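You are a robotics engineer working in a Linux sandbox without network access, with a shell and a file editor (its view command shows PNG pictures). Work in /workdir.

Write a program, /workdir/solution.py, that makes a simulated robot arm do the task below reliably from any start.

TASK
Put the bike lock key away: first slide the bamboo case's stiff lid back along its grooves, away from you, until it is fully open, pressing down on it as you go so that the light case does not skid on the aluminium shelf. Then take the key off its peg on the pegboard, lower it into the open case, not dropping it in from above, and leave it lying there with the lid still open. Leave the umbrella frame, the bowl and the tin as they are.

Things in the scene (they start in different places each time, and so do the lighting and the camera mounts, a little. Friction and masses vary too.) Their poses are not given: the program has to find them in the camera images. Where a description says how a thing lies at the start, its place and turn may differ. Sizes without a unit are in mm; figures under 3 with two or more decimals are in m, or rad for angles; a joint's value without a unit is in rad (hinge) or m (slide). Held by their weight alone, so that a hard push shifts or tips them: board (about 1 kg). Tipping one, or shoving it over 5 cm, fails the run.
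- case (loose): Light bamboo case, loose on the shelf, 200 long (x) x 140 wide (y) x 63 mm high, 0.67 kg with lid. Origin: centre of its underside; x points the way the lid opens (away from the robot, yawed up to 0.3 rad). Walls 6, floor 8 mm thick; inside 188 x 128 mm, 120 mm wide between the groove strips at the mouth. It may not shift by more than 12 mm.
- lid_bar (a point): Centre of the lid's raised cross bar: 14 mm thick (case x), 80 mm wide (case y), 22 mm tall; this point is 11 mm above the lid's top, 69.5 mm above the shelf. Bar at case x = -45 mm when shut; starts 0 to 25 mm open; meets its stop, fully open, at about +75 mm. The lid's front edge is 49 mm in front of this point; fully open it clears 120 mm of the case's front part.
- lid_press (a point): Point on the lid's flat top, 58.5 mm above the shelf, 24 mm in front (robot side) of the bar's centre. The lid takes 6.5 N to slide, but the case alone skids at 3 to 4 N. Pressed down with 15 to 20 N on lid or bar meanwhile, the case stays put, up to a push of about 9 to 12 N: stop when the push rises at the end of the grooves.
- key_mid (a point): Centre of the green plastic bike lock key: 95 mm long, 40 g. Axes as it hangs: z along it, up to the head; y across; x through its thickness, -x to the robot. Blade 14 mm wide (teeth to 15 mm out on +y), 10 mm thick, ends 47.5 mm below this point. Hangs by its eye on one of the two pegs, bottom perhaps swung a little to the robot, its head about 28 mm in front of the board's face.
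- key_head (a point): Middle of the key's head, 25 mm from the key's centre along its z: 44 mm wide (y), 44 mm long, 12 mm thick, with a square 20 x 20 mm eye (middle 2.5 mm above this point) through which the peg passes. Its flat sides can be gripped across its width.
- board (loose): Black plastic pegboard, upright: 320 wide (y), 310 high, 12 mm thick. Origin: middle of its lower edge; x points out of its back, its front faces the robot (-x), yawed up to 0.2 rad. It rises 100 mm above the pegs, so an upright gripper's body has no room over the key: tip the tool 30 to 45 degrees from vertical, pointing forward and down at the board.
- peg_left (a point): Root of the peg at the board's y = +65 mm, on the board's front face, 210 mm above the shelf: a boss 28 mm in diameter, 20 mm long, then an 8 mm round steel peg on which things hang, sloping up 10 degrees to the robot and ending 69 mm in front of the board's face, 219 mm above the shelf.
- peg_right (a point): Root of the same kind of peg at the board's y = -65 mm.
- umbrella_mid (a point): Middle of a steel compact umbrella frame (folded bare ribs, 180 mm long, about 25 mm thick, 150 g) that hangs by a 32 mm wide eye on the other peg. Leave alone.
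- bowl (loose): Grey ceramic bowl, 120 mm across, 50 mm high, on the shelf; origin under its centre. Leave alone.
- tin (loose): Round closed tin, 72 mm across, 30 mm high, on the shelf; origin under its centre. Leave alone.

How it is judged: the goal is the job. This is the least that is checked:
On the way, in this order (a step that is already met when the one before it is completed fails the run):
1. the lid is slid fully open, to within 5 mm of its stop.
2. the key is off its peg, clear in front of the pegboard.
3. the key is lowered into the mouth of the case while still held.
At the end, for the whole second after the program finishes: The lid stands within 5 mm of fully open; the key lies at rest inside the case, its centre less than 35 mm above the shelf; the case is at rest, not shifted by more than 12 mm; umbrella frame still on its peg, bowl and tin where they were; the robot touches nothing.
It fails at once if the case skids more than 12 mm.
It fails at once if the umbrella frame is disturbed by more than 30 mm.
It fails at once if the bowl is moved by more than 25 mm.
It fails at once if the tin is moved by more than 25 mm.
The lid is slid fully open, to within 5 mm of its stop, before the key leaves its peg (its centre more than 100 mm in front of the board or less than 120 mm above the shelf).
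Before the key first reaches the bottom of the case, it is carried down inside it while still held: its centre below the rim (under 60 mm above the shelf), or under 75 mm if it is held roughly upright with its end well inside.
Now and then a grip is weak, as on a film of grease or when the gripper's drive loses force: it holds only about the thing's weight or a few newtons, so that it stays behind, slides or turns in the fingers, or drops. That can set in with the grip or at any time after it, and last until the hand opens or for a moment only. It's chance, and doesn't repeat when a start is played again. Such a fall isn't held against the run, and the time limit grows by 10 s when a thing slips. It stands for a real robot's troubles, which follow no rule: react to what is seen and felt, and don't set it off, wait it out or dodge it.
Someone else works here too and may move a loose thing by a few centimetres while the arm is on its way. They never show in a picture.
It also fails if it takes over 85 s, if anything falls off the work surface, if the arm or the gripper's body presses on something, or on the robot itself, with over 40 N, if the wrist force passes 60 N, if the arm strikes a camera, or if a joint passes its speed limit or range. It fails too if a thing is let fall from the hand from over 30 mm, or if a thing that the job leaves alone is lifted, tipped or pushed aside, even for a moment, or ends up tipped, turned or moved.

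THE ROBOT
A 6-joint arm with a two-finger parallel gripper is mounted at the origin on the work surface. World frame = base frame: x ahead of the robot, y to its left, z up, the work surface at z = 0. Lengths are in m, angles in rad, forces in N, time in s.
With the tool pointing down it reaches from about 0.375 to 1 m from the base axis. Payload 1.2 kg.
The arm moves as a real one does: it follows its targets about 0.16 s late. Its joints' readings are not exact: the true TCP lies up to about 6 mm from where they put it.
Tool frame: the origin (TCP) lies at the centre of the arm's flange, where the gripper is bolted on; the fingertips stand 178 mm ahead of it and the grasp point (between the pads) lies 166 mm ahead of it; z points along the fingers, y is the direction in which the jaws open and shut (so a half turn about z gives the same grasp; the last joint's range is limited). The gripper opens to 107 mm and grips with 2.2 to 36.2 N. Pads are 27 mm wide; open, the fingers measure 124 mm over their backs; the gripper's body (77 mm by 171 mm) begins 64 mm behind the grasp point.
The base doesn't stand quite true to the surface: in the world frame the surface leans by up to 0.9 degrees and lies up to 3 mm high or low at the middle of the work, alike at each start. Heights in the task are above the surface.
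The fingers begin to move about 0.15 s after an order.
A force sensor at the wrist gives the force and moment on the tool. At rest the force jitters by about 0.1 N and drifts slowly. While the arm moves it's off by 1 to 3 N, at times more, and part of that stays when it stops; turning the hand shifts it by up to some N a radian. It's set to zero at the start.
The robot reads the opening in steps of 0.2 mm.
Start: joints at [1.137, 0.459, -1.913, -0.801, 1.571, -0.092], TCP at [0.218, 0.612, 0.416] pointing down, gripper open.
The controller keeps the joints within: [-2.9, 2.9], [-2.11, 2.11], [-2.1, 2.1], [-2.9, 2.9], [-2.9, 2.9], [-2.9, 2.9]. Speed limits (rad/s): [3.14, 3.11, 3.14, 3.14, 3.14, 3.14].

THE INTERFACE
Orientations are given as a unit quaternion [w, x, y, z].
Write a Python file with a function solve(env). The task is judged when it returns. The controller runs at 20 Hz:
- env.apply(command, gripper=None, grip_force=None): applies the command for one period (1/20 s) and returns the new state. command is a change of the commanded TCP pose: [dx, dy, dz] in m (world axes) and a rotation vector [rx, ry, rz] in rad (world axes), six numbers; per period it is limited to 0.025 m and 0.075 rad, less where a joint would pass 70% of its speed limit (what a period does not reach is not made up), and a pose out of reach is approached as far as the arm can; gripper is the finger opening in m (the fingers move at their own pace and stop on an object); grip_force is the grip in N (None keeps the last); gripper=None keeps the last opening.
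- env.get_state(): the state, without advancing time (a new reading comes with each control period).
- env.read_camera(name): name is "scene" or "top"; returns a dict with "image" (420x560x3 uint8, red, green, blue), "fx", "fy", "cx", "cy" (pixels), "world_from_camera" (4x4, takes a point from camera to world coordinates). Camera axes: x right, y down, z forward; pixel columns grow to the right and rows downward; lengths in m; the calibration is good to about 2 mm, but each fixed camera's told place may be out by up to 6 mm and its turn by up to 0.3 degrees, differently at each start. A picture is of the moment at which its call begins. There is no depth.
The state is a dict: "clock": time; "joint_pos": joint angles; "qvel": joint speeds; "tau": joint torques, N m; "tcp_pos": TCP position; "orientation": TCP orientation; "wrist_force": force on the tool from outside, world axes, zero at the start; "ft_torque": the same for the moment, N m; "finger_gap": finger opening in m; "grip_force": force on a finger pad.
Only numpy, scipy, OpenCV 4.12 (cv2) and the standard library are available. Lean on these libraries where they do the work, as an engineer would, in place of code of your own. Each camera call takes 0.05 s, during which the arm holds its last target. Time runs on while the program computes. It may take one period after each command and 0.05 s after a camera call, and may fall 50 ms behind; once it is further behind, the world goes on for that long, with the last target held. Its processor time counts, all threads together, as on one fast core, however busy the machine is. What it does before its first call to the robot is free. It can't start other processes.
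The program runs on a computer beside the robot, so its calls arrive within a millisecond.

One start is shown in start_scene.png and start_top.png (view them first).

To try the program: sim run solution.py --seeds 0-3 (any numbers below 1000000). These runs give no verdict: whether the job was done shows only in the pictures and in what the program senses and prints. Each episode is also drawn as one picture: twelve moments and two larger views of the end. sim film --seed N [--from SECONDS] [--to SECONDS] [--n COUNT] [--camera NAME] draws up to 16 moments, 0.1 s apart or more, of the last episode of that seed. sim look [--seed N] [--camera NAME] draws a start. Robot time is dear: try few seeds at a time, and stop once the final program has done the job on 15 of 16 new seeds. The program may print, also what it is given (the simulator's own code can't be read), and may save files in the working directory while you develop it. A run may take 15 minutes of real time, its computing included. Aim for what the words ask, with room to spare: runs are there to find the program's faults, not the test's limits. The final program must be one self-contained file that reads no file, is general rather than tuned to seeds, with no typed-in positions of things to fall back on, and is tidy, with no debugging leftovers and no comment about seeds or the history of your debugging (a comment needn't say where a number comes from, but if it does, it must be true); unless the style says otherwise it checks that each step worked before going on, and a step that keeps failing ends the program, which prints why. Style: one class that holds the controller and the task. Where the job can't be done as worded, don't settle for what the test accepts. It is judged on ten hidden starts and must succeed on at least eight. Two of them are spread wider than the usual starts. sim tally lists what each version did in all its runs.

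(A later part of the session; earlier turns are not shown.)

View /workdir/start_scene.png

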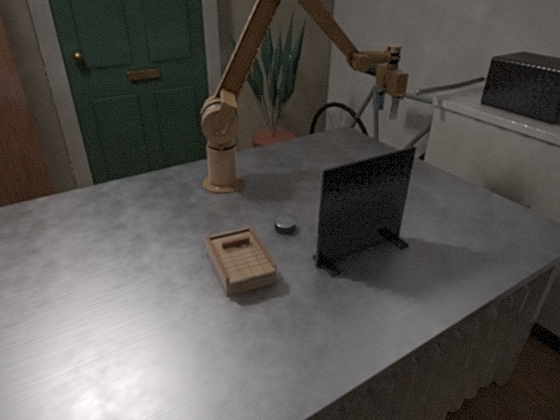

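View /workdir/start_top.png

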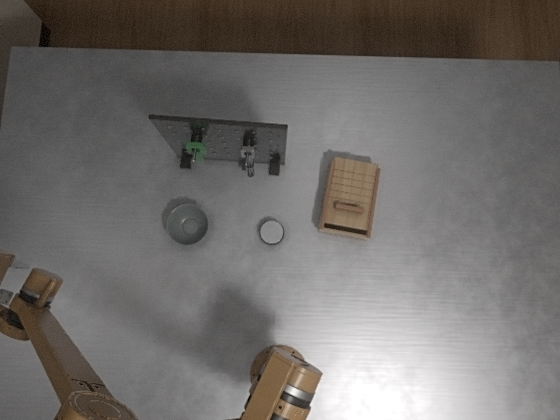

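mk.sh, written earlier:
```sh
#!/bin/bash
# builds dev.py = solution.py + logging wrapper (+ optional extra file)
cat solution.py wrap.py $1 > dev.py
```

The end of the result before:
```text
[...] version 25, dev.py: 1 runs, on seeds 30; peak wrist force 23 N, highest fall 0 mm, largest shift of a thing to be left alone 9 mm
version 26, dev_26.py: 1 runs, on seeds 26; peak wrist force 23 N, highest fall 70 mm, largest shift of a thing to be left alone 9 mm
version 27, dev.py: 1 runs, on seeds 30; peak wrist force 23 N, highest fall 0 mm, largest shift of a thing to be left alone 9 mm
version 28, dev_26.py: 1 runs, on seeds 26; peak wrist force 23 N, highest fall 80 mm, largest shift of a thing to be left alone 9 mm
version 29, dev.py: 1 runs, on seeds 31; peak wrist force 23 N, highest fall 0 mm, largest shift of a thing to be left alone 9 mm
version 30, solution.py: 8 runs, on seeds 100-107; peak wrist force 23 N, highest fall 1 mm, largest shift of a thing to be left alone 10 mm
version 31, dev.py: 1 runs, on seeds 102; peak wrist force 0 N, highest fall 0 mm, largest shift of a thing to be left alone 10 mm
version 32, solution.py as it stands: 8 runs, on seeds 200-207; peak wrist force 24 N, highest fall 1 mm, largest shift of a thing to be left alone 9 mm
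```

View /workdir/pics/film_74_205.png

```bash
cd /workdir; sed -n 323,620p solution.py
```

```bash
cd /workdir; sed -n 620,900p solution.py; cat wrap.py; sim film --seed 205 --from 34 --to 45 --n 16
```

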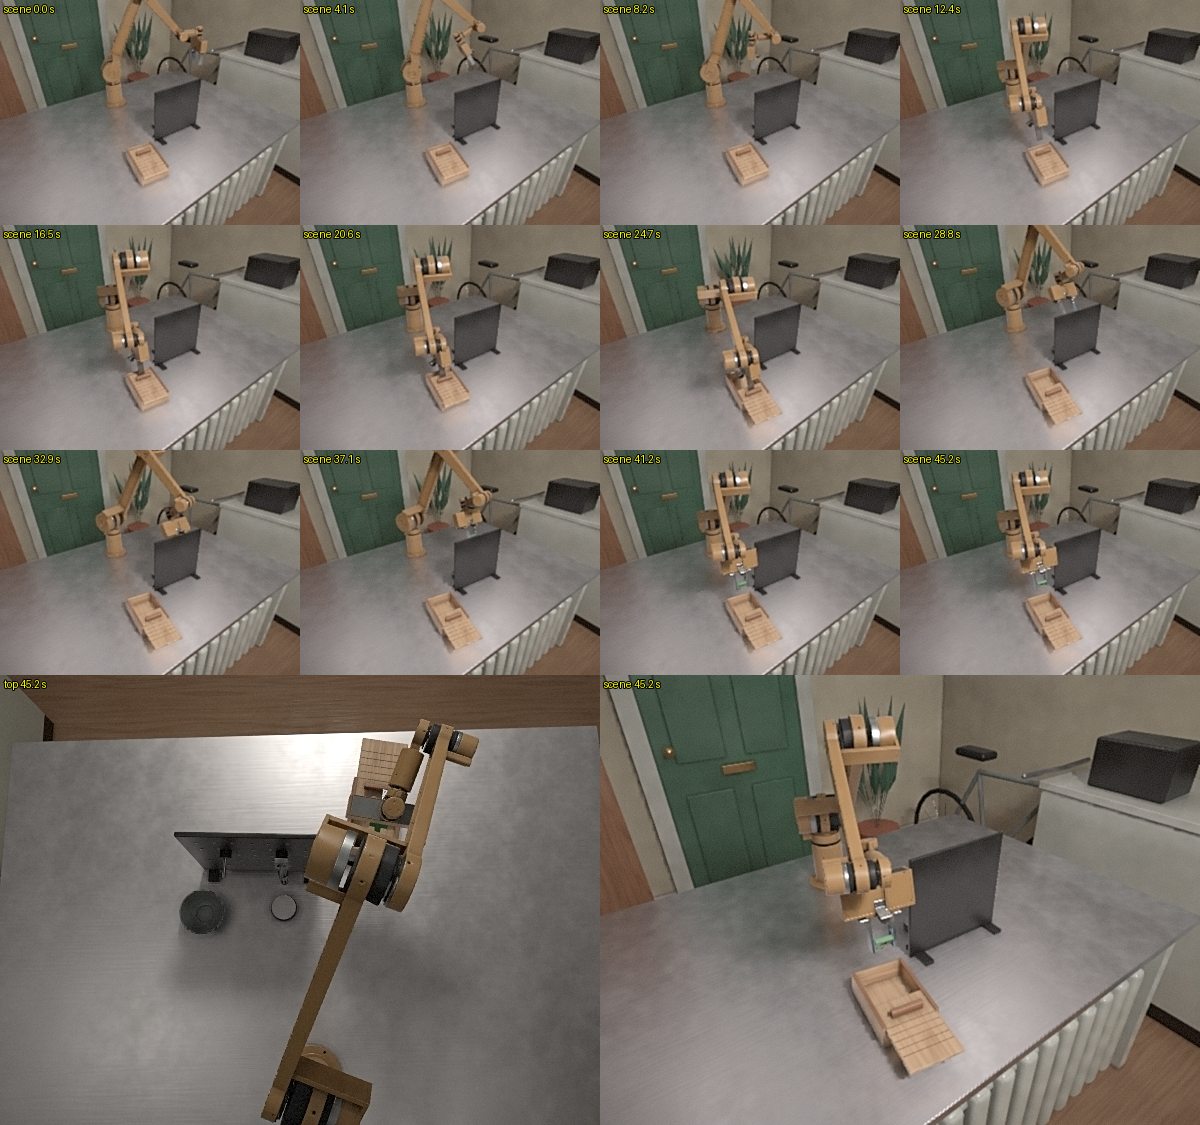

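```text
        if scores.max() > support:
            support, pose = scores.max(), poses[scores.argmax()]
    if support == 0:
        return guess, 0.0
    edges = outline(view, model, pose)
    steps = np.diag([0.002, 0.002, 0, 0.015, 0.003])[[0, 1, 3, 4] if slide else [0, 1, 3]]
    simplex = np.eye(len(steps) + 1, len(steps), -1)
    best = minimize(lambda x: -edge_support(view, edges, (pose + x @ steps)[None])[0], simplex[0],
                    method="Nelder-Mead", options={"initial_simplex": simplex, "xatol": 0.05, "fatol": 1e-3})
    return pose + best.x @ steps, -best.fun / edges.weights.sum()


def key_silhouette(view):
    """The greenest patch: its centroid, its border pixels and every pixel's distance from it."""
    green = view.green - cv2.blur(view.green, (61, 61))
    _, peak, _, where = cv2.minMaxLoc(cv2.blur(green, (7, 7)))
    if peak < 0.03:
        return None
    mask = cv2.circle(np.zeros(green.shape, np.uint8), where, 45, 1, -1) & (green > 0.46 * peak)
    _, labels, stats, centroids = cv2.connectedComponentsWithStats(mask)
    largest = 1 + stats[1:, cv2.CC_STAT_AREA].argmax()
    mask = (labels == largest).astype(np.uint8)
    return SimpleNamespace(view=view, centroid=centroids[largest],
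                           border=np.argwhere(mask - cv2.erode(mask, None))[:, ::-1],
                           distance=cv2.distanceTransform(1 - mask, cv2.DIST_L2, 3))


def fit_key(silhouette, place, start, hidden, prior):
    """Fit place(x) -> (position, rotation) to the key's silhouette. Returns cost, pixel misfit and x."""
    def key_points(x):
        position, rotation = place(x)
        return rotation.apply(KEY_EDGES) + position

    def misfits(points):
        pixels = project(silhouette.view, points)
        outside = map_coordinates(silhouette.distance, pixels[seen].T[::-1], order=1, mode="nearest")
        return np.r_[cKDTree(pixels).query(silhouette.border)[0], 0.6 * outside]

    def residuals(x):
        points = key_points(x)
        return np.r_[prior(x, points), misfits(points)]

    for _ in range(2):
        seen = ~hidden(silhouette.view, key_points(start))
        fit = least_squares(residuals, start, jac=lambda x: approx_fprime(x, residuals, 0.1),
                            loss="soft_l1", max_nfev=20, ftol=0.002)
        start = fit.x
    return fit.cost, np.mean(misfits(key_points(start)) ** 2), start


MODELS = {"case": box_model(CASE_WALLS, CASE_LID), "board": box_model(BOARD),
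          "bowl": ring_model(*BOWL_RIM), "tin": ring_model(*TIN_RIM)}
KEY_EDGES = box_edges(KEY, 0.0055)[0]
BODY_POINTS = fill(HAND_BODY, 0.02)


class KeyStower:
    """The arm's controller and the task."""

    def __init__(self, env):
        cv2.setNumThreads(1)
        self.env = env
        self.state = env.get_state()
        self.position, self.rotation = self.measured()
        self.zero = np.zeros(6)
        self.camera_shift = {"top": np.zeros(3), "scene": np.zeros(3)}
        self.poses, self.scene_bias = {}, {}
        self.peg_y = self.scene_eye = None
        self.held = None  # the key's position and rotation in the hand
        # Two postures of the arm itself: out of both cameras' way, and drawn in to the base.
        self.lookout = inverse(np.array([0.10, 0.39, 0.27]), hand_rotation(1.25, 0.35))
        self.tucked = inverse(np.array([0.31, 0.0, 0.24]), hand_rotation(0.0))

    # ------------------------------------------------------------ motion and touch

    def report(self, text):
        print(f"{self.state['clock']:5.1f} s  {text}")

    def measured(self):
        rotation = Rot.from_quat(self.state["orientation"], scalar_first=True)
        return self.state["tcp_pos"] + GRASP * rotation.apply(UP), rotation

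    def step(self, position=None, rotation=None, gap=None, grip=None):
        """One control period towards a new target for the hand."""
        position = self.position if position is None else position
        rotation = self.rotation if rotation is None else rotation
        shift = position - self.position - GRASP * (rotation.apply(UP) - self.rotation.apply(UP))
        self.state = self.env.apply(np.r_[shift, (rotation * self.rotation.inv()).as_rotvec()], gap, grip)
        self.position, self.rotation = position, rotation

    def wait(self, seconds, gap=None, grip=None):
        for _ in range(round(seconds / DT)):
            self.step(gap=gap, grip=grip)

    def settle(self):
        """Come to rest in free space and take over whatever the arm did not follow."""
        self.wait(0.25)
        for _ in range(20):
            if np.abs(self.state["qvel"]).max() < 0.008:
                break
            self.step()
        position, rotation = self.measured()
        if np.linalg.norm(position - self.position) > 0.0015 or (rotation * self.rotation.inv()).magnitude() > 0.005:
            self.position, self.rotation = position, rotation

    def follow(self, path, speed=0.4, gap=None, stop=None):
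        """Follow path(0..1) with a smooth start and end. False if stop() cut it short."""
        samples = [path(u) for u in np.linspace(0, 1, 9)]
        seconds = 0.25
        for (p0, r0), (p1, r1) in zip(samples, samples[1:]):
            flange = p1 - p0 - GRASP * (r1.apply(UP) - r0.apply(UP))
            length = max(np.linalg.norm(p1 - p0), np.linalg.norm(flange))
            seconds = max(seconds, 12 * length / speed, 12 * (r1 * r0.inv()).magnitude() / 1.35)
        for u in np.linspace(0, 1, int(seconds / DT) + 2)[1:]:
            self.step(*path(smooth(u)), gap=gap)
            if stop and stop():
                return False
        return True

    def move(self, position, rotation=None, **options):
        start, turned = self.position, self.rotation
        rotation = turned if rotation is None else rotation
        if inverse(position, rotation) is None:
            raise RuntimeError(f"the arm cannot reach {position.round(3)}")
        turn = (rotation * turned.inv()).as_rotvec()
        return self.follow(lambda u: (start + u * (position - start), Rot.from_rotvec(u * turn) * turned), **options)

    def obstacle_distance(self, points, pegs=True):
        """Distance from each point to the nearest known thing on the shelf."""
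        poses = self.poses
        board = np.concatenate([BOARD, peg_boxes(self.peg_y)]) if pegs else BOARD
        case = np.concatenate([case_boxes(poses["case"]), UNDER_CASE])
        distances = [box_distance(to_local(poses["case"], points), case),
                     box_distance(to_local(poses["board"], points), board)]
        for name, distance in (("bowl", bowl_distance), ("tin", tin_distance)):
            if name in poses:
                distances.append(distance(points - poses[name][:3]))
        return np.min(distances, 0)

    def clearance(self, joints, gap, with_key=False, margin=0.0):
        """Least room around the arm, the hand and the key in it."""
        if joints is None or (np.abs(joints) > JOINT_RANGE + 0.015).any():
            return -1.0
        position, rotation = forward(joints)
        hand = [BODY_POINTS, fill(finger_boxes(gap), 0.014)]
        if with_key:
            hand.append(self.held[1].apply(KEY_EDGES[::5]) + self.held[0])
        centres, radii = arm_balls(joints)
        distances = self.obstacle_distance(np.vstack([centres, rotation.apply(np.vstack(hand)) + position]))
        distances[:len(radii)] -= radii + margin
        return distances.min()

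    def plan_route(self, start, goal, gap):
        """A curve in joint space that draws in towards the base as far as clearance needs."""
        with_key = self.held is not None
        wanted = min(0.035, *(0.8 * self.clearance(end, gap, with_key) for end in (start, goal)))
        straight = np.linspace(start, goal, 4)
        best_room, best = 0.004, None
        for share, posture in itertools.product((0, 0.3, 0.6, 0.9, 1.2, 1.5), (self.lookout, self.tucked)):
            drawn_in = np.array([start, start, goal, goal])
            drawn_in[1:3, 1:4] = posture[1:4]
            curve = BPoly((straight + share * (drawn_in - straight))[:, None], [0, 1])
            room = np.inf
            for joints in curve(np.linspace(0, 1, 22)[1:-1]):
                room = min(room, self.clearance(joints, gap, with_key))
                if room < min(best_room, wanted):
                    break
            if room >= wanted:
                return curve
            if room > best_room:
                best_room, best = room, curve
        if best is None:
            raise RuntimeError("there is no clear way for the arm")
        return best

    def travel(self, position, rotation, gap=None, stop=None):
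        """Go somewhere round the obstacles and come to rest. False if stop() cut it short."""
        start, goal = inverse(self.position, self.rotation, slack=0.03), inverse(position, rotation)
        if start is None or goal is None:
            raise RuntimeError(f"the arm cannot reach {position.round(3)}")
        curve = self.plan_route(start, goal, max(gap or 0, self.state["finger_gap"]))
        arrived = self.follow(lambda u: forward(curve(u)), 0.45, gap, stop)
        self.settle()
        return arrived

    def wrench(self):
        return np.r_[self.state["wrist_force"], self.state["ft_torque"]]

    def mean_wrench(self):
        readings = []
        for _ in range(4):
            self.step()
            readings.append(self.wrench())
        return np.mean(readings, 0)

    def tare(self):
        self.zero = self.mean_wrench()

    def force(self):
        return (self.wrench() - self.zero)[:3]

    def side_force(self):
        """Force across the fingertips, from the moment, which is far quieter than the force."""
        return np.cross((self.wrench() - self.zero)[3:], self.rotation.apply(UP)) / (GRASP + TIP / 2)

    def creep(self, direction, distance, speed, touched):
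        """Advance until touched(); returns where the hand was then, or None."""
        for _ in range(int(distance / speed / DT) + 4):
            self.step(self.position + direction * speed * DT)
            if touched():
                return self.measured()[0]
        return None

    def fold_wrist(self):
        """Swing the wrist over: in its starting posture the hand cannot get near the base."""
        for _ in range(3):
            start = self.state["joint_pos"]
            self.follow(lambda u: forward(start + u * (self.lookout - start)), gap=0.0)
            self.settle()
            if np.abs(self.state["joint_pos"] - self.lookout).max() < 0.3:
                return
        raise RuntimeError("the wrist did not fold over")

    # ------------------------------------------------------------ looking

    def look(self, camera, count=2):
        shots = [self.env.read_camera(camera) for _ in range(count)]
        return make_view(shots, self.camera_shift[camera], self.state)

    def find_case(self, view):
        """The case's pose and support. Glare pales the wood, so fainter patches are tried in turn."""
        best = None, 0
        for level in (0.14, 0.22, 0.08, 0.3, 0.04):
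            for area, centroid in blobs(view.warmth > level):
                spot = unproject(view, centroid, 0.04)
                metres_per_pixel = (spot - view.eye) @ view.axes[:, 2] / view.focal[0]
                if (0.022 < area * metres_per_pixel ** 2 < 0.05 and np.linalg.norm(spot) > BASE_ZONE
                        and not behind_robot(view, spot[None])[0]):
                    guess = np.array([spot[0], spot[1], 0, 0, 0.012])
                    fit = fit_outline(view, MODELS["case"], guess, 0.02, 0.48, 0.015)
                    best = max(best, fit, key=lambda found: found[1])
            if best[1] > PLAINLY_SEEN:
                break
        return best

    def find_board(self, view):
        """The board's pose, its support and the peg that the key hangs on."""
        key = key_silhouette(view)
        if key is None:
            return None, 0, None
        head, fits = unproject(view, key.centroid, HANGING_HEAD[2]), []
        for peg_y, yaw in itertools.product((-PEG_Y, PEG_Y), span(0.36, 0.06)):
            guess = np.r_[head - about("z", yaw).apply(HANGING_HEAD + [0, peg_y, 0]), yaw, 0]
            poses = guess + grid(span(0.016, 0.004), span(0.012, 0.004), [0], [-0.02, 0, 0.02], [0])
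            scores = edge_support(view, outline(view, MODELS["board"], guess), poses)
            fits.append((scores.max(), poses[scores.argmax()], peg_y))
        _, guess, peg_y = max(fits, key=lambda fit: fit[0])
        return *fit_outline(view, MODELS["board"], guess, 0.008), peg_y

    def survey(self):
        """Find the case and the board from above, and tie the scene camera to that view."""
        for _ in range(3):
            top, scene = self.look("top", 3), self.look("scene", 3)
            case, case_support = self.find_case(top)
            board, board_support, self.peg_y = self.find_board(top)
            if min(case_support, board_support) > SEEN:
                break
        else:
            raise RuntimeError("the case, or the board with the key on it, is not to be seen")
        self.poses = {"case": case, "board": board}
        beside, _ = fit_outline(scene, MODELS["case"], case, 0.028, 0, 0.005)
        self.camera_shift["scene"] += (case - beside)[:3]
        scene.eye += (case - beside)[:3]
        self.scene_eye = scene.eye
        for name, pose in self.poses.items():
            self.scene_bias[name] = fit_outline(scene, MODELS[name], pose, 0.012, 0.04)[0] - pose
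        self.report(f"case at {case.round(3)}, board at {board.round(3)}")

    def has_moved(self, name, view=None):
        """Check a thing's place with the scene camera, and follow it if it has been moved."""
        view = view or self.look("scene")
        expected = self.poses[name] + self.scene_bias[name]
        pose, support = fit_outline(view, MODELS[name], expected, 0.004)
        wider, wider_support = fit_outline(view, MODELS[name], expected, 0.06, 0.08)
        if wider_support > support + 0.04:
            pose, support = fit_outline(view, MODELS[name], wider, 0.012, 0.24)
        change = pose - expected
        if support < SEEN or (np.linalg.norm(change[:2]) < 0.010 and abs(change[3]) < 0.06):
            return False
        self.poses[name] = self.poses[name] + change
        self.report(f"the {name} has been moved by {1000 * np.linalg.norm(change[:2]):.0f} mm")
        return True

    def look_over(self):
        """Take the arm out of the way and measure the board again. Returns the view from above."""
        self.travel(*forward(self.lookout), gap=PEG_GAP)
        top, scene = self.look("top", 3), self.look("scene")
        for name in ("case", "board"):
```

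```text
        for name in ("case", "board"):
            self.has_moved(name, scene)
        board, support = fit_outline(top, MODELS["board"], self.poses["board"], 0.016, 0.08)
        if support > SEEN:
            self.poses["board"] = board
            self.scene_bias["board"] = fit_outline(scene, MODELS["board"], board, 0.012, 0.04)[0] - board
        return top

    def find_bowl_and_tin(self, view, near):
        """Look for their rims on the free shelf around a place."""
        things = {"bowl": BOWL_RIM, "tin": TIN_RIM}
        for name in things:
            self.poses.pop(name, None)
        centre = np.r_[near, 0, 0]
        places = centre + grid(span(0.24, 0.003), span(0.24, 0.003), [0], [0], [0])
        for name, (radius, height) in things.items():
            edges = outline(view, MODELS[name], centre)
            scores = edge_support(view, edges, places)
            best = np.argsort(-scores)[:300]
            rims = places[best, :3] + height * UP
            free = (self.obstacle_distance(rims) > radius - 0.008) & (np.linalg.norm(rims, axis=1) > BASE_ZONE)
            if free.any() and scores[best[free][0]] > RIM_SEEN:
                self.poses[name] = places[best[free][0]]

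    def correct_cameras(self, error):
        """Shift everything seen by the error felt along the case and in height.

        Across the case, where nothing was felt, the two cameras get an equal say.
        """
        case = self.poses["case"]
        left = heading(case[3] + np.pi / 2)
        across_sight = np.cross(UP, case[:3] - self.scene_eye)
        directions = np.array([left, across_sight / np.linalg.norm(across_sight)])
        offsets = [direction @ (self.camera_shift[camera] + error)
                   for direction, camera in zip(directions, ("top", "scene"))]
        gains = directions @ left
        error = error - left * (gains @ offsets) / (gains @ gains)
        for shift in self.camera_shift.values():
            shift += error
        for pose in self.poses.values():
            pose[:3] += error

    def hidden(self, view, points):
        """Which points the robot, the case or the board hides from a camera."""
        case, board = self.poses["case"], self.poses["board"]
        return (behind_robot(view, points)
                | behind_boxes(to_local(case, points), to_local(case, view.eye), case_boxes(case))
                | behind_boxes(to_local(board, points), to_local(board, view.eye), BOARD))

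    # ------------------------------------------------------------ the lid

    def before_bar(self, rotation, distance, height):
        """Place of the shut hand, its tips that far from the bar and that high above the lid."""
        case = self.poses["case"]
        corners = tip_corners(about("z", -case[3]) * rotation)
        return to_world(case, [BAR_FACE + case[4] - corners[:, 0].max() - distance, 0,
                               LID_TOP - corners[:, 2].min() + height])

    def pushing_rotation(self):
        """The most upright hand that can follow the bar all the way."""
        for tilt in (0, 0.15, 0.3, 0.45, 0.6):
            rotation = hand_rotation(self.poses["case"][3], tilt, np.pi / 2)
            ends = itertools.product((0.025, self.poses["case"][4] - LID_TRAVEL - 0.025), (0, 0.06))
            if all(inverse(self.before_bar(rotation, *end), rotation) is not None for end in ends):
                return rotation
        raise RuntimeError("the lid is out of reach")

    def touch_bar(self):
        """Come down in front of the bar and feel for it. Returns the place of the touch."""
        setback = 0.014
        for _ in range(6):
            rotation = self.pushing_rotation()
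            self.travel(self.before_bar(rotation, setback, 0.055), rotation, gap=0.0)
            if self.has_moved("case"):
                continue
            self.tare()
            ahead = heading(self.poses["case"][3])
            if self.move(self.before_bar(rotation, setback, 0.011), speed=0.05, stop=lambda: self.force()[2] > 3):
                self.wait(0.2)
                self.tare()
                touch = self.creep(ahead, setback + 0.018, 0.008, lambda: self.side_force() @ ahead < -0.35)
                if touch is not None:
                    self.step(touch - 0.0015 * ahead)
                    self.wait(0.15)
                    if not self.has_moved("case"):
                        return touch
            else:
                setback += 0.01
            self.move(self.position + 0.04 * UP)
        raise RuntimeError("the lid's bar could not be felt")

    def press_correction(self):
        return UP * np.clip(0.00003 * (self.force()[2] - PRESS), -0.0004, 0.0004)

    def press_on_lid(self):
        """Land on the lid just in front of the bar and build up the pressure."""
        touch = self.touch_bar()
        landing = self.creep(-UP, 0.03, 0.012, lambda: self.force()[2] > 2.5)
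        if landing is None:
            raise RuntimeError("the lid is not where it was seen")
        ahead = heading(self.poses["case"][3])
        expected = self.before_bar(self.rotation, 0, 0)
        self.correct_cameras(ahead * ((touch - expected) @ ahead) + UP * (landing - expected)[2])
        self.step(landing - 0.001 * UP)
        for count in range(60):
            self.step(self.position + self.press_correction())
            if count > 5 and abs(self.force()[2] - PRESS) < 1.5:
                return
        raise RuntimeError("could not press on the lid")

    def slide_lid(self):
        """Push the bar, pressing down all the while. True if the push rose where the stop should be."""
        self.press_on_lid()
        start, case = self.measured()[0], self.poses["case"]
        ahead, left = heading(case[3]), heading(case[3] + np.pi / 2)
        length, pushes = LID_TRAVEL - case[4], []
        for count in range(400):
            slid = (self.measured()[0] - start) @ ahead
            push = -self.side_force() @ ahead / self.rotation.apply(UP)[2] ** 2
            near_end = slid > length - 0.015
            sliding = len(pushes) > 5
            risen = sliding and push - np.median(pushes[-12:]) > (1.2 if near_end else 2.5)
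            stopped = risen or -self.force() @ ahead > (9.5 if near_end and not sliding else 12)
            if stopped or slid > length + 0.008:
                break
            if slid > 0.003:
                pushes.append(push)
            speed = min(0.035, 0.002 * (count + 1), max(0.008, 1.5 * (length - slid - 0.010)))
            give = left * np.clip(0.00008 * self.force() @ left, -0.0002, 0.0002)
            self.step(self.position + ahead * speed * DT + give + self.press_correction())
        # Take the push off before the pressure, or the case would skid.
        self.step(self.position + ahead * ((self.measured()[0] - self.position) @ ahead))
        self.wait(0.15)
        self.move(self.measured()[0] + 0.004 * UP - 0.001 * ahead, speed=0.04)
        self.move(self.position + 0.06 * UP - 0.005 * ahead, speed=0.25)
        if stopped and near_end:
            case[:3] += (slid - length) * ahead
            case[4] = LID_TRAVEL
            return True
        case[4] += slid
        return False

    def lid_opening(self):
        """How far the lid stands open, seen with the arm out of the cameras' way."""
        self.has_moved("case")
        openings = []
        for camera, bias in (("top", 0), ("scene", self.scene_bias["case"])):
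            guess = self.poses["case"] + bias
            pose, support = fit_outline(self.look(camera), MODELS["case"], guess, 0.008, 0, 0.015)
            if support > SEEN:
                openings.append(pose[4])
        if not openings:
            raise RuntimeError("the case is not to be seen")
        return np.mean(openings)

    def open_lid(self):
        for _ in range(3):
            at_stop = self.slide_lid()
            if self.has_moved("board"):
                self.look_over()
            self.stand_before_peg()
            opening = self.lid_opening()
            if at_stop and opening > LID_TRAVEL - LID_SIGHT_ERROR:
                self.report("the lid is open to its stop")
                return
            self.report(f"the lid is only {1000 * opening:.0f} mm open")
            self.poses["case"][4] = min(opening, LID_TRAVEL)
        raise RuntimeError("the lid will not open fully")

    # ------------------------------------------------------------ the key on its peg

    def on_peg(self, x):
        """Middle of the key's head if it hung at this board x."""
        rise = np.tan(PEG_SLOPE) * (HANGING_HEAD[0] - x)
        return to_world(self.poses["board"], [x, self.peg_y, HANGING_HEAD[2] + rise])

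    def steepest_tilt(self, position, limit):
        """The largest tilt towards the board, up to a limit, that reaches here and just above."""
        for tilt in np.arange(limit, 0, -0.04):
            rotation = hand_rotation(self.poses["board"][3], tilt)
            if all(inverse(position + lift * UP, rotation) is not None for lift in (-0.004, 0.008)):
                return tilt
        raise RuntimeError("the key's peg is out of reach")

    def stand_before_peg(self):
        """Wait, open, off the peg's end. Returns the hand's tilt, which is less at a near board."""
        tilt = self.steepest_tilt(self.on_peg(OFF_PEG - 0.006), PEG_TILT)
        position, rotation = self.on_peg(OFF_PEG), hand_rotation(self.poses["board"][3], tilt)
        if np.linalg.norm(self.position - position) > 0.003 or not rotation.approx_equal(self.rotation, 0.02):
            self.travel(position, rotation, gap=PEG_GAP)
        return tilt

    def grip_slipped(self):
        return self.state["finger_gap"] < 0.006

    def grip_is_weak(self):
        return self.state["grip_force"] < 0.3 * FIRM_GRIP

    def give_way(self, threshold):
        """A small step along the jaws, away from a sideways push."""
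        jaws = self.rotation.apply([0, 1, 0])
        push = self.side_force() @ jaws
        return jaws * np.sign(push) * np.clip(0.0006 * abs(push), 0.0004, 0.001) * (abs(push) > threshold)

    def close_on_head(self):
        """Close slowly, centring the hand on the key. True if the fingers hold its head."""
        self.wait(0.2)
        self.tare()
        gap = PEG_GAP - 0.012
        for _ in range(3):
            for _ in range(70):
                shift = self.give_way(0.14)
                gap = max(gap, self.state["finger_gap"] - 0.001) if shift.any() else gap - 0.001
                self.step(self.position + shift, gap=gap, grip=LIGHT_GRIP)
                if gap < HEAD_WIDTH - 0.005 or self.state["finger_gap"] < HEAD_WIDTH + 0.002:
                    break
            for grip in np.linspace(LIGHT_GRIP, FIRM_GRIP, 10):
                self.step(self.position + self.give_way(0.3), gap=0.0, grip=grip)
            if not self.grip_is_weak():
                return abs(self.state["finger_gap"] - HEAD_WIDTH) < 0.005
            self.report("the grip is weak: gripping again")
            gap = HEAD_WIDTH + 0.014
            self.wait(0.5, gap=gap)
        return False

    def draw_off(self, x, tilt, end_tilt):
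        """Lift the key clear in its eye and follow the peg. False if it slips or catches."""
        drift = DRIFT * (tilt - end_tilt)
        self.move(self.position + 0.0045 * UP, speed=0.03)
        along_peg = self.on_peg(OFF_PEG + 0.004) - self.on_peg(x)
        shares = smooth(np.linspace(0, 1, int(np.linalg.norm(along_peg) / (0.035 * DT)) + 1))
        for before, share in itertools.pairwise(shares):
            self.step(self.position + (share - before) * along_peg + self.give_way(0.3 + share * drift),
                      hand_rotation(self.poses["board"][3], tilt + share * (end_tilt - tilt)))
            safe_to_let_go = x + share * (OFF_PEG - x) > PEG_END + 0.012
            if (self.state["finger_gap"] < HEAD_WIDTH - 0.003 or (safe_to_let_go and self.grip_is_weak())
                    or np.linalg.norm(self.side_force()) > 2.0 + share * drift):
                return False
        return True

    def take_from_peg(self, x):
        """Take the key that hangs at this board x by its head. False if it did not come along."""
        for _ in range(4):
            outer_tilt = self.stand_before_peg()
            if not self.has_moved("board"):
                break
            self.look_over()
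        else:
            raise RuntimeError("the board does not stay in one place")
        standoff, yaw = (self.position, self.rotation), self.poses["board"][3]
        ahead, tilt = heading(yaw), max(outer_tilt, LEAST_PEG_TILT)
        target = self.on_peg(x) - 0.004 * ahead
        self.tare()
        bump = 0.8 + DRIFT * (tilt - outer_tilt)
        if not self.move(target, hand_rotation(yaw, tilt), speed=0.06,
                         stop=lambda: np.linalg.norm(self.side_force()) > bump):
            self.report("the fingers touched something on their way to the key")
            self.step(self.measured()[0] - 0.008 * ahead)
        if (target - self.position) @ ahead < 0.018 and self.close_on_head():
            back = self.rotation.inv()
            self.held = back.apply(0.004 * ahead), back * Rot.from_euler("ZY", [yaw, HANGING_SWING])
            if self.draw_off(x, tilt, outer_tilt):
                clear = self.position - 0.025 * ahead
                self.move(clear, hand_rotation(yaw, self.steepest_tilt(clear, LEAST_PEG_TILT)), speed=0.2)
                return True
        self.held = None
        self.step(self.measured()[0], gap=PEG_GAP)
        self.wait(0.45)
        self.move(*standoff, speed=0.1)
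        return False

    # ------------------------------------------------------------ a key that got away

    def locate_key(self):
        """Returns (board x, None) for a key that hangs, or (None, pose) for one that lies."""
        top, floor = self.look_over(), self.poses["case"][2]
        key = key_silhouette(top)
        if key is None:
            raise RuntimeError("the key is not to be seen")
        spot = unproject(top, key.centroid, floor)
        self.find_bowl_and_tin(top, spot)

import pickle, os
class _Env:
    def __init__(s, env): s.e=env; s.log=[]; s.pics=[]
    def apply(s,c,g=None,f=None):
        st=s.e.apply(c,g,f); s.log.append(dict(st,cmd=np.array(c))); return st
    def get_state(s): return s.e.get_state()
    def read_camera(s,n):
        c=s.e.read_camera(n); s.pics.append((n,s.log[-1] if s.log else None,c)); return c
_solve=solve
def solve(env):
    w=_Env(env)
    try: _solve(w)
    finally:
        k=len([f for f in os.listdir('/workdir/data') if f.startswith('run')])
        print('log',k); pickle.dump((w.log,w.pics),open(f'/workdir/data/run{k}.pkl','wb'))
picture: /workdir/pics/part_0_205.png
```

View /workdir/pics/part_0_205.png

```bash
cd /workdir; ./mk.sh; sim run dev.py --seeds 205; cat lg.py
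```

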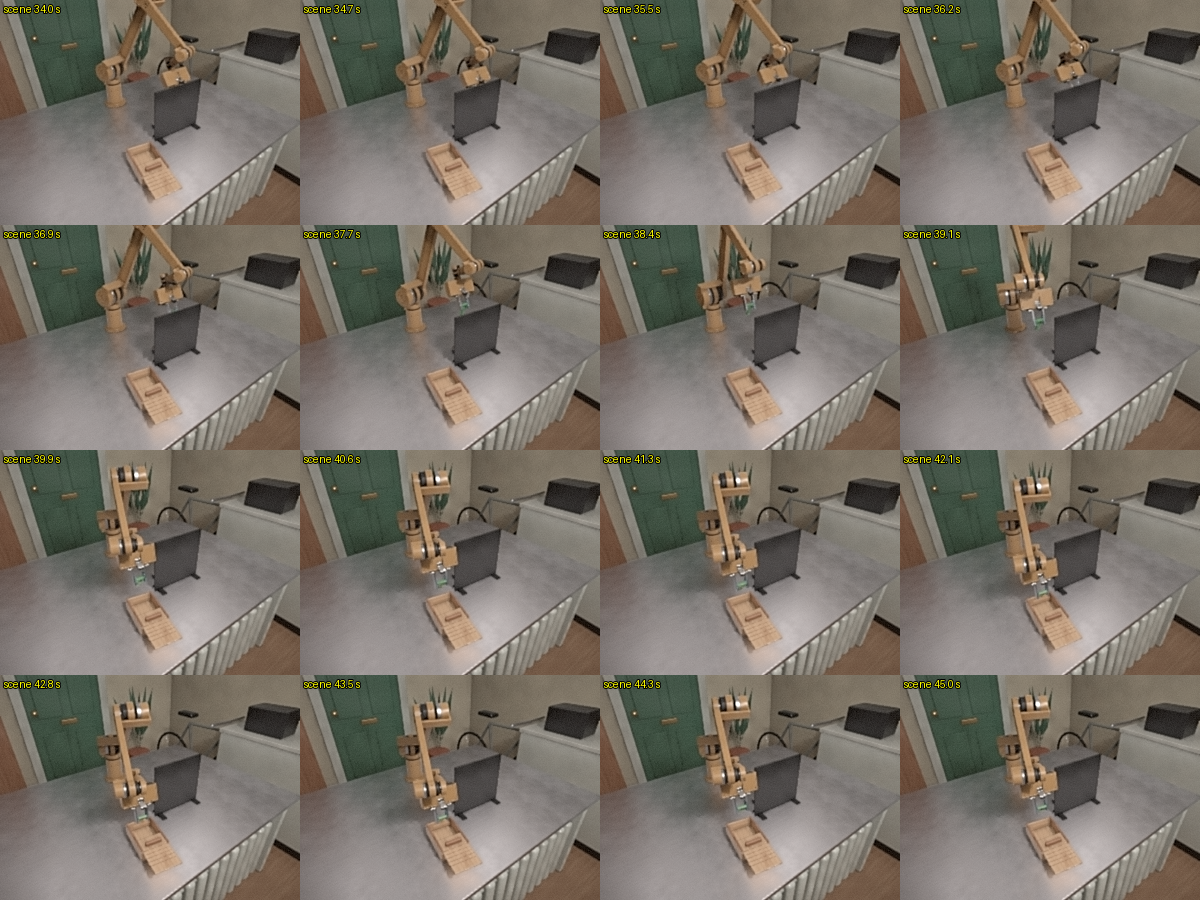

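```text
seed 205: ran (45.19 s, 1.24 s of it while the program computed)
  peaks (forces smoothed over 0.04 s; joint_speed as a share of its limit): {'wrist_N': 22.39, 'joint_speed': 0.37}
  printed:
      5.0 s  case at [ 0.673 -0.187  0.    -0.195  0.002], board at [ 0.549  0.122  0.    -0.044  0.   ]
     29.6 s  the lid is open to its stop
     42.0 s  the key has shifted in the fingers
    Stopped: there is no room to lay the key in the case
    log 44
seed 205 drawn, picture: /workdir/pics/film_75_205.png
1 run
import sys,pickle,numpy as np
from scipy.spatial.transform import Rotation as R
np.set_printoptions(precision=2,suppress=True,linewidth=170)
log,pics=pickle.load(open(f'data/run{sys.argv[1]}.pkl','rb'))
a,b=float(sys.argv[2]),float(sys.argv[3]);n=int(sys.argv[4]) if len(sys.argv)>4 else 1
for s in [s for s in log if a<=s['clock']<=b][::n]:
    z=R.from_quat(s['orientation'],scalar_first=True).apply([0,0,1])
    print(round(s['clock'],2),((s['tcp_pos']+.166*z)*1e3).round(1),s['cmd'][:3]*1e3,s['wrist_force'].round(1),np.cross(s['ft_torque'],z)/.172,round(s['finger_gap']*1e3,1),round(s['grip_force'],1))
```

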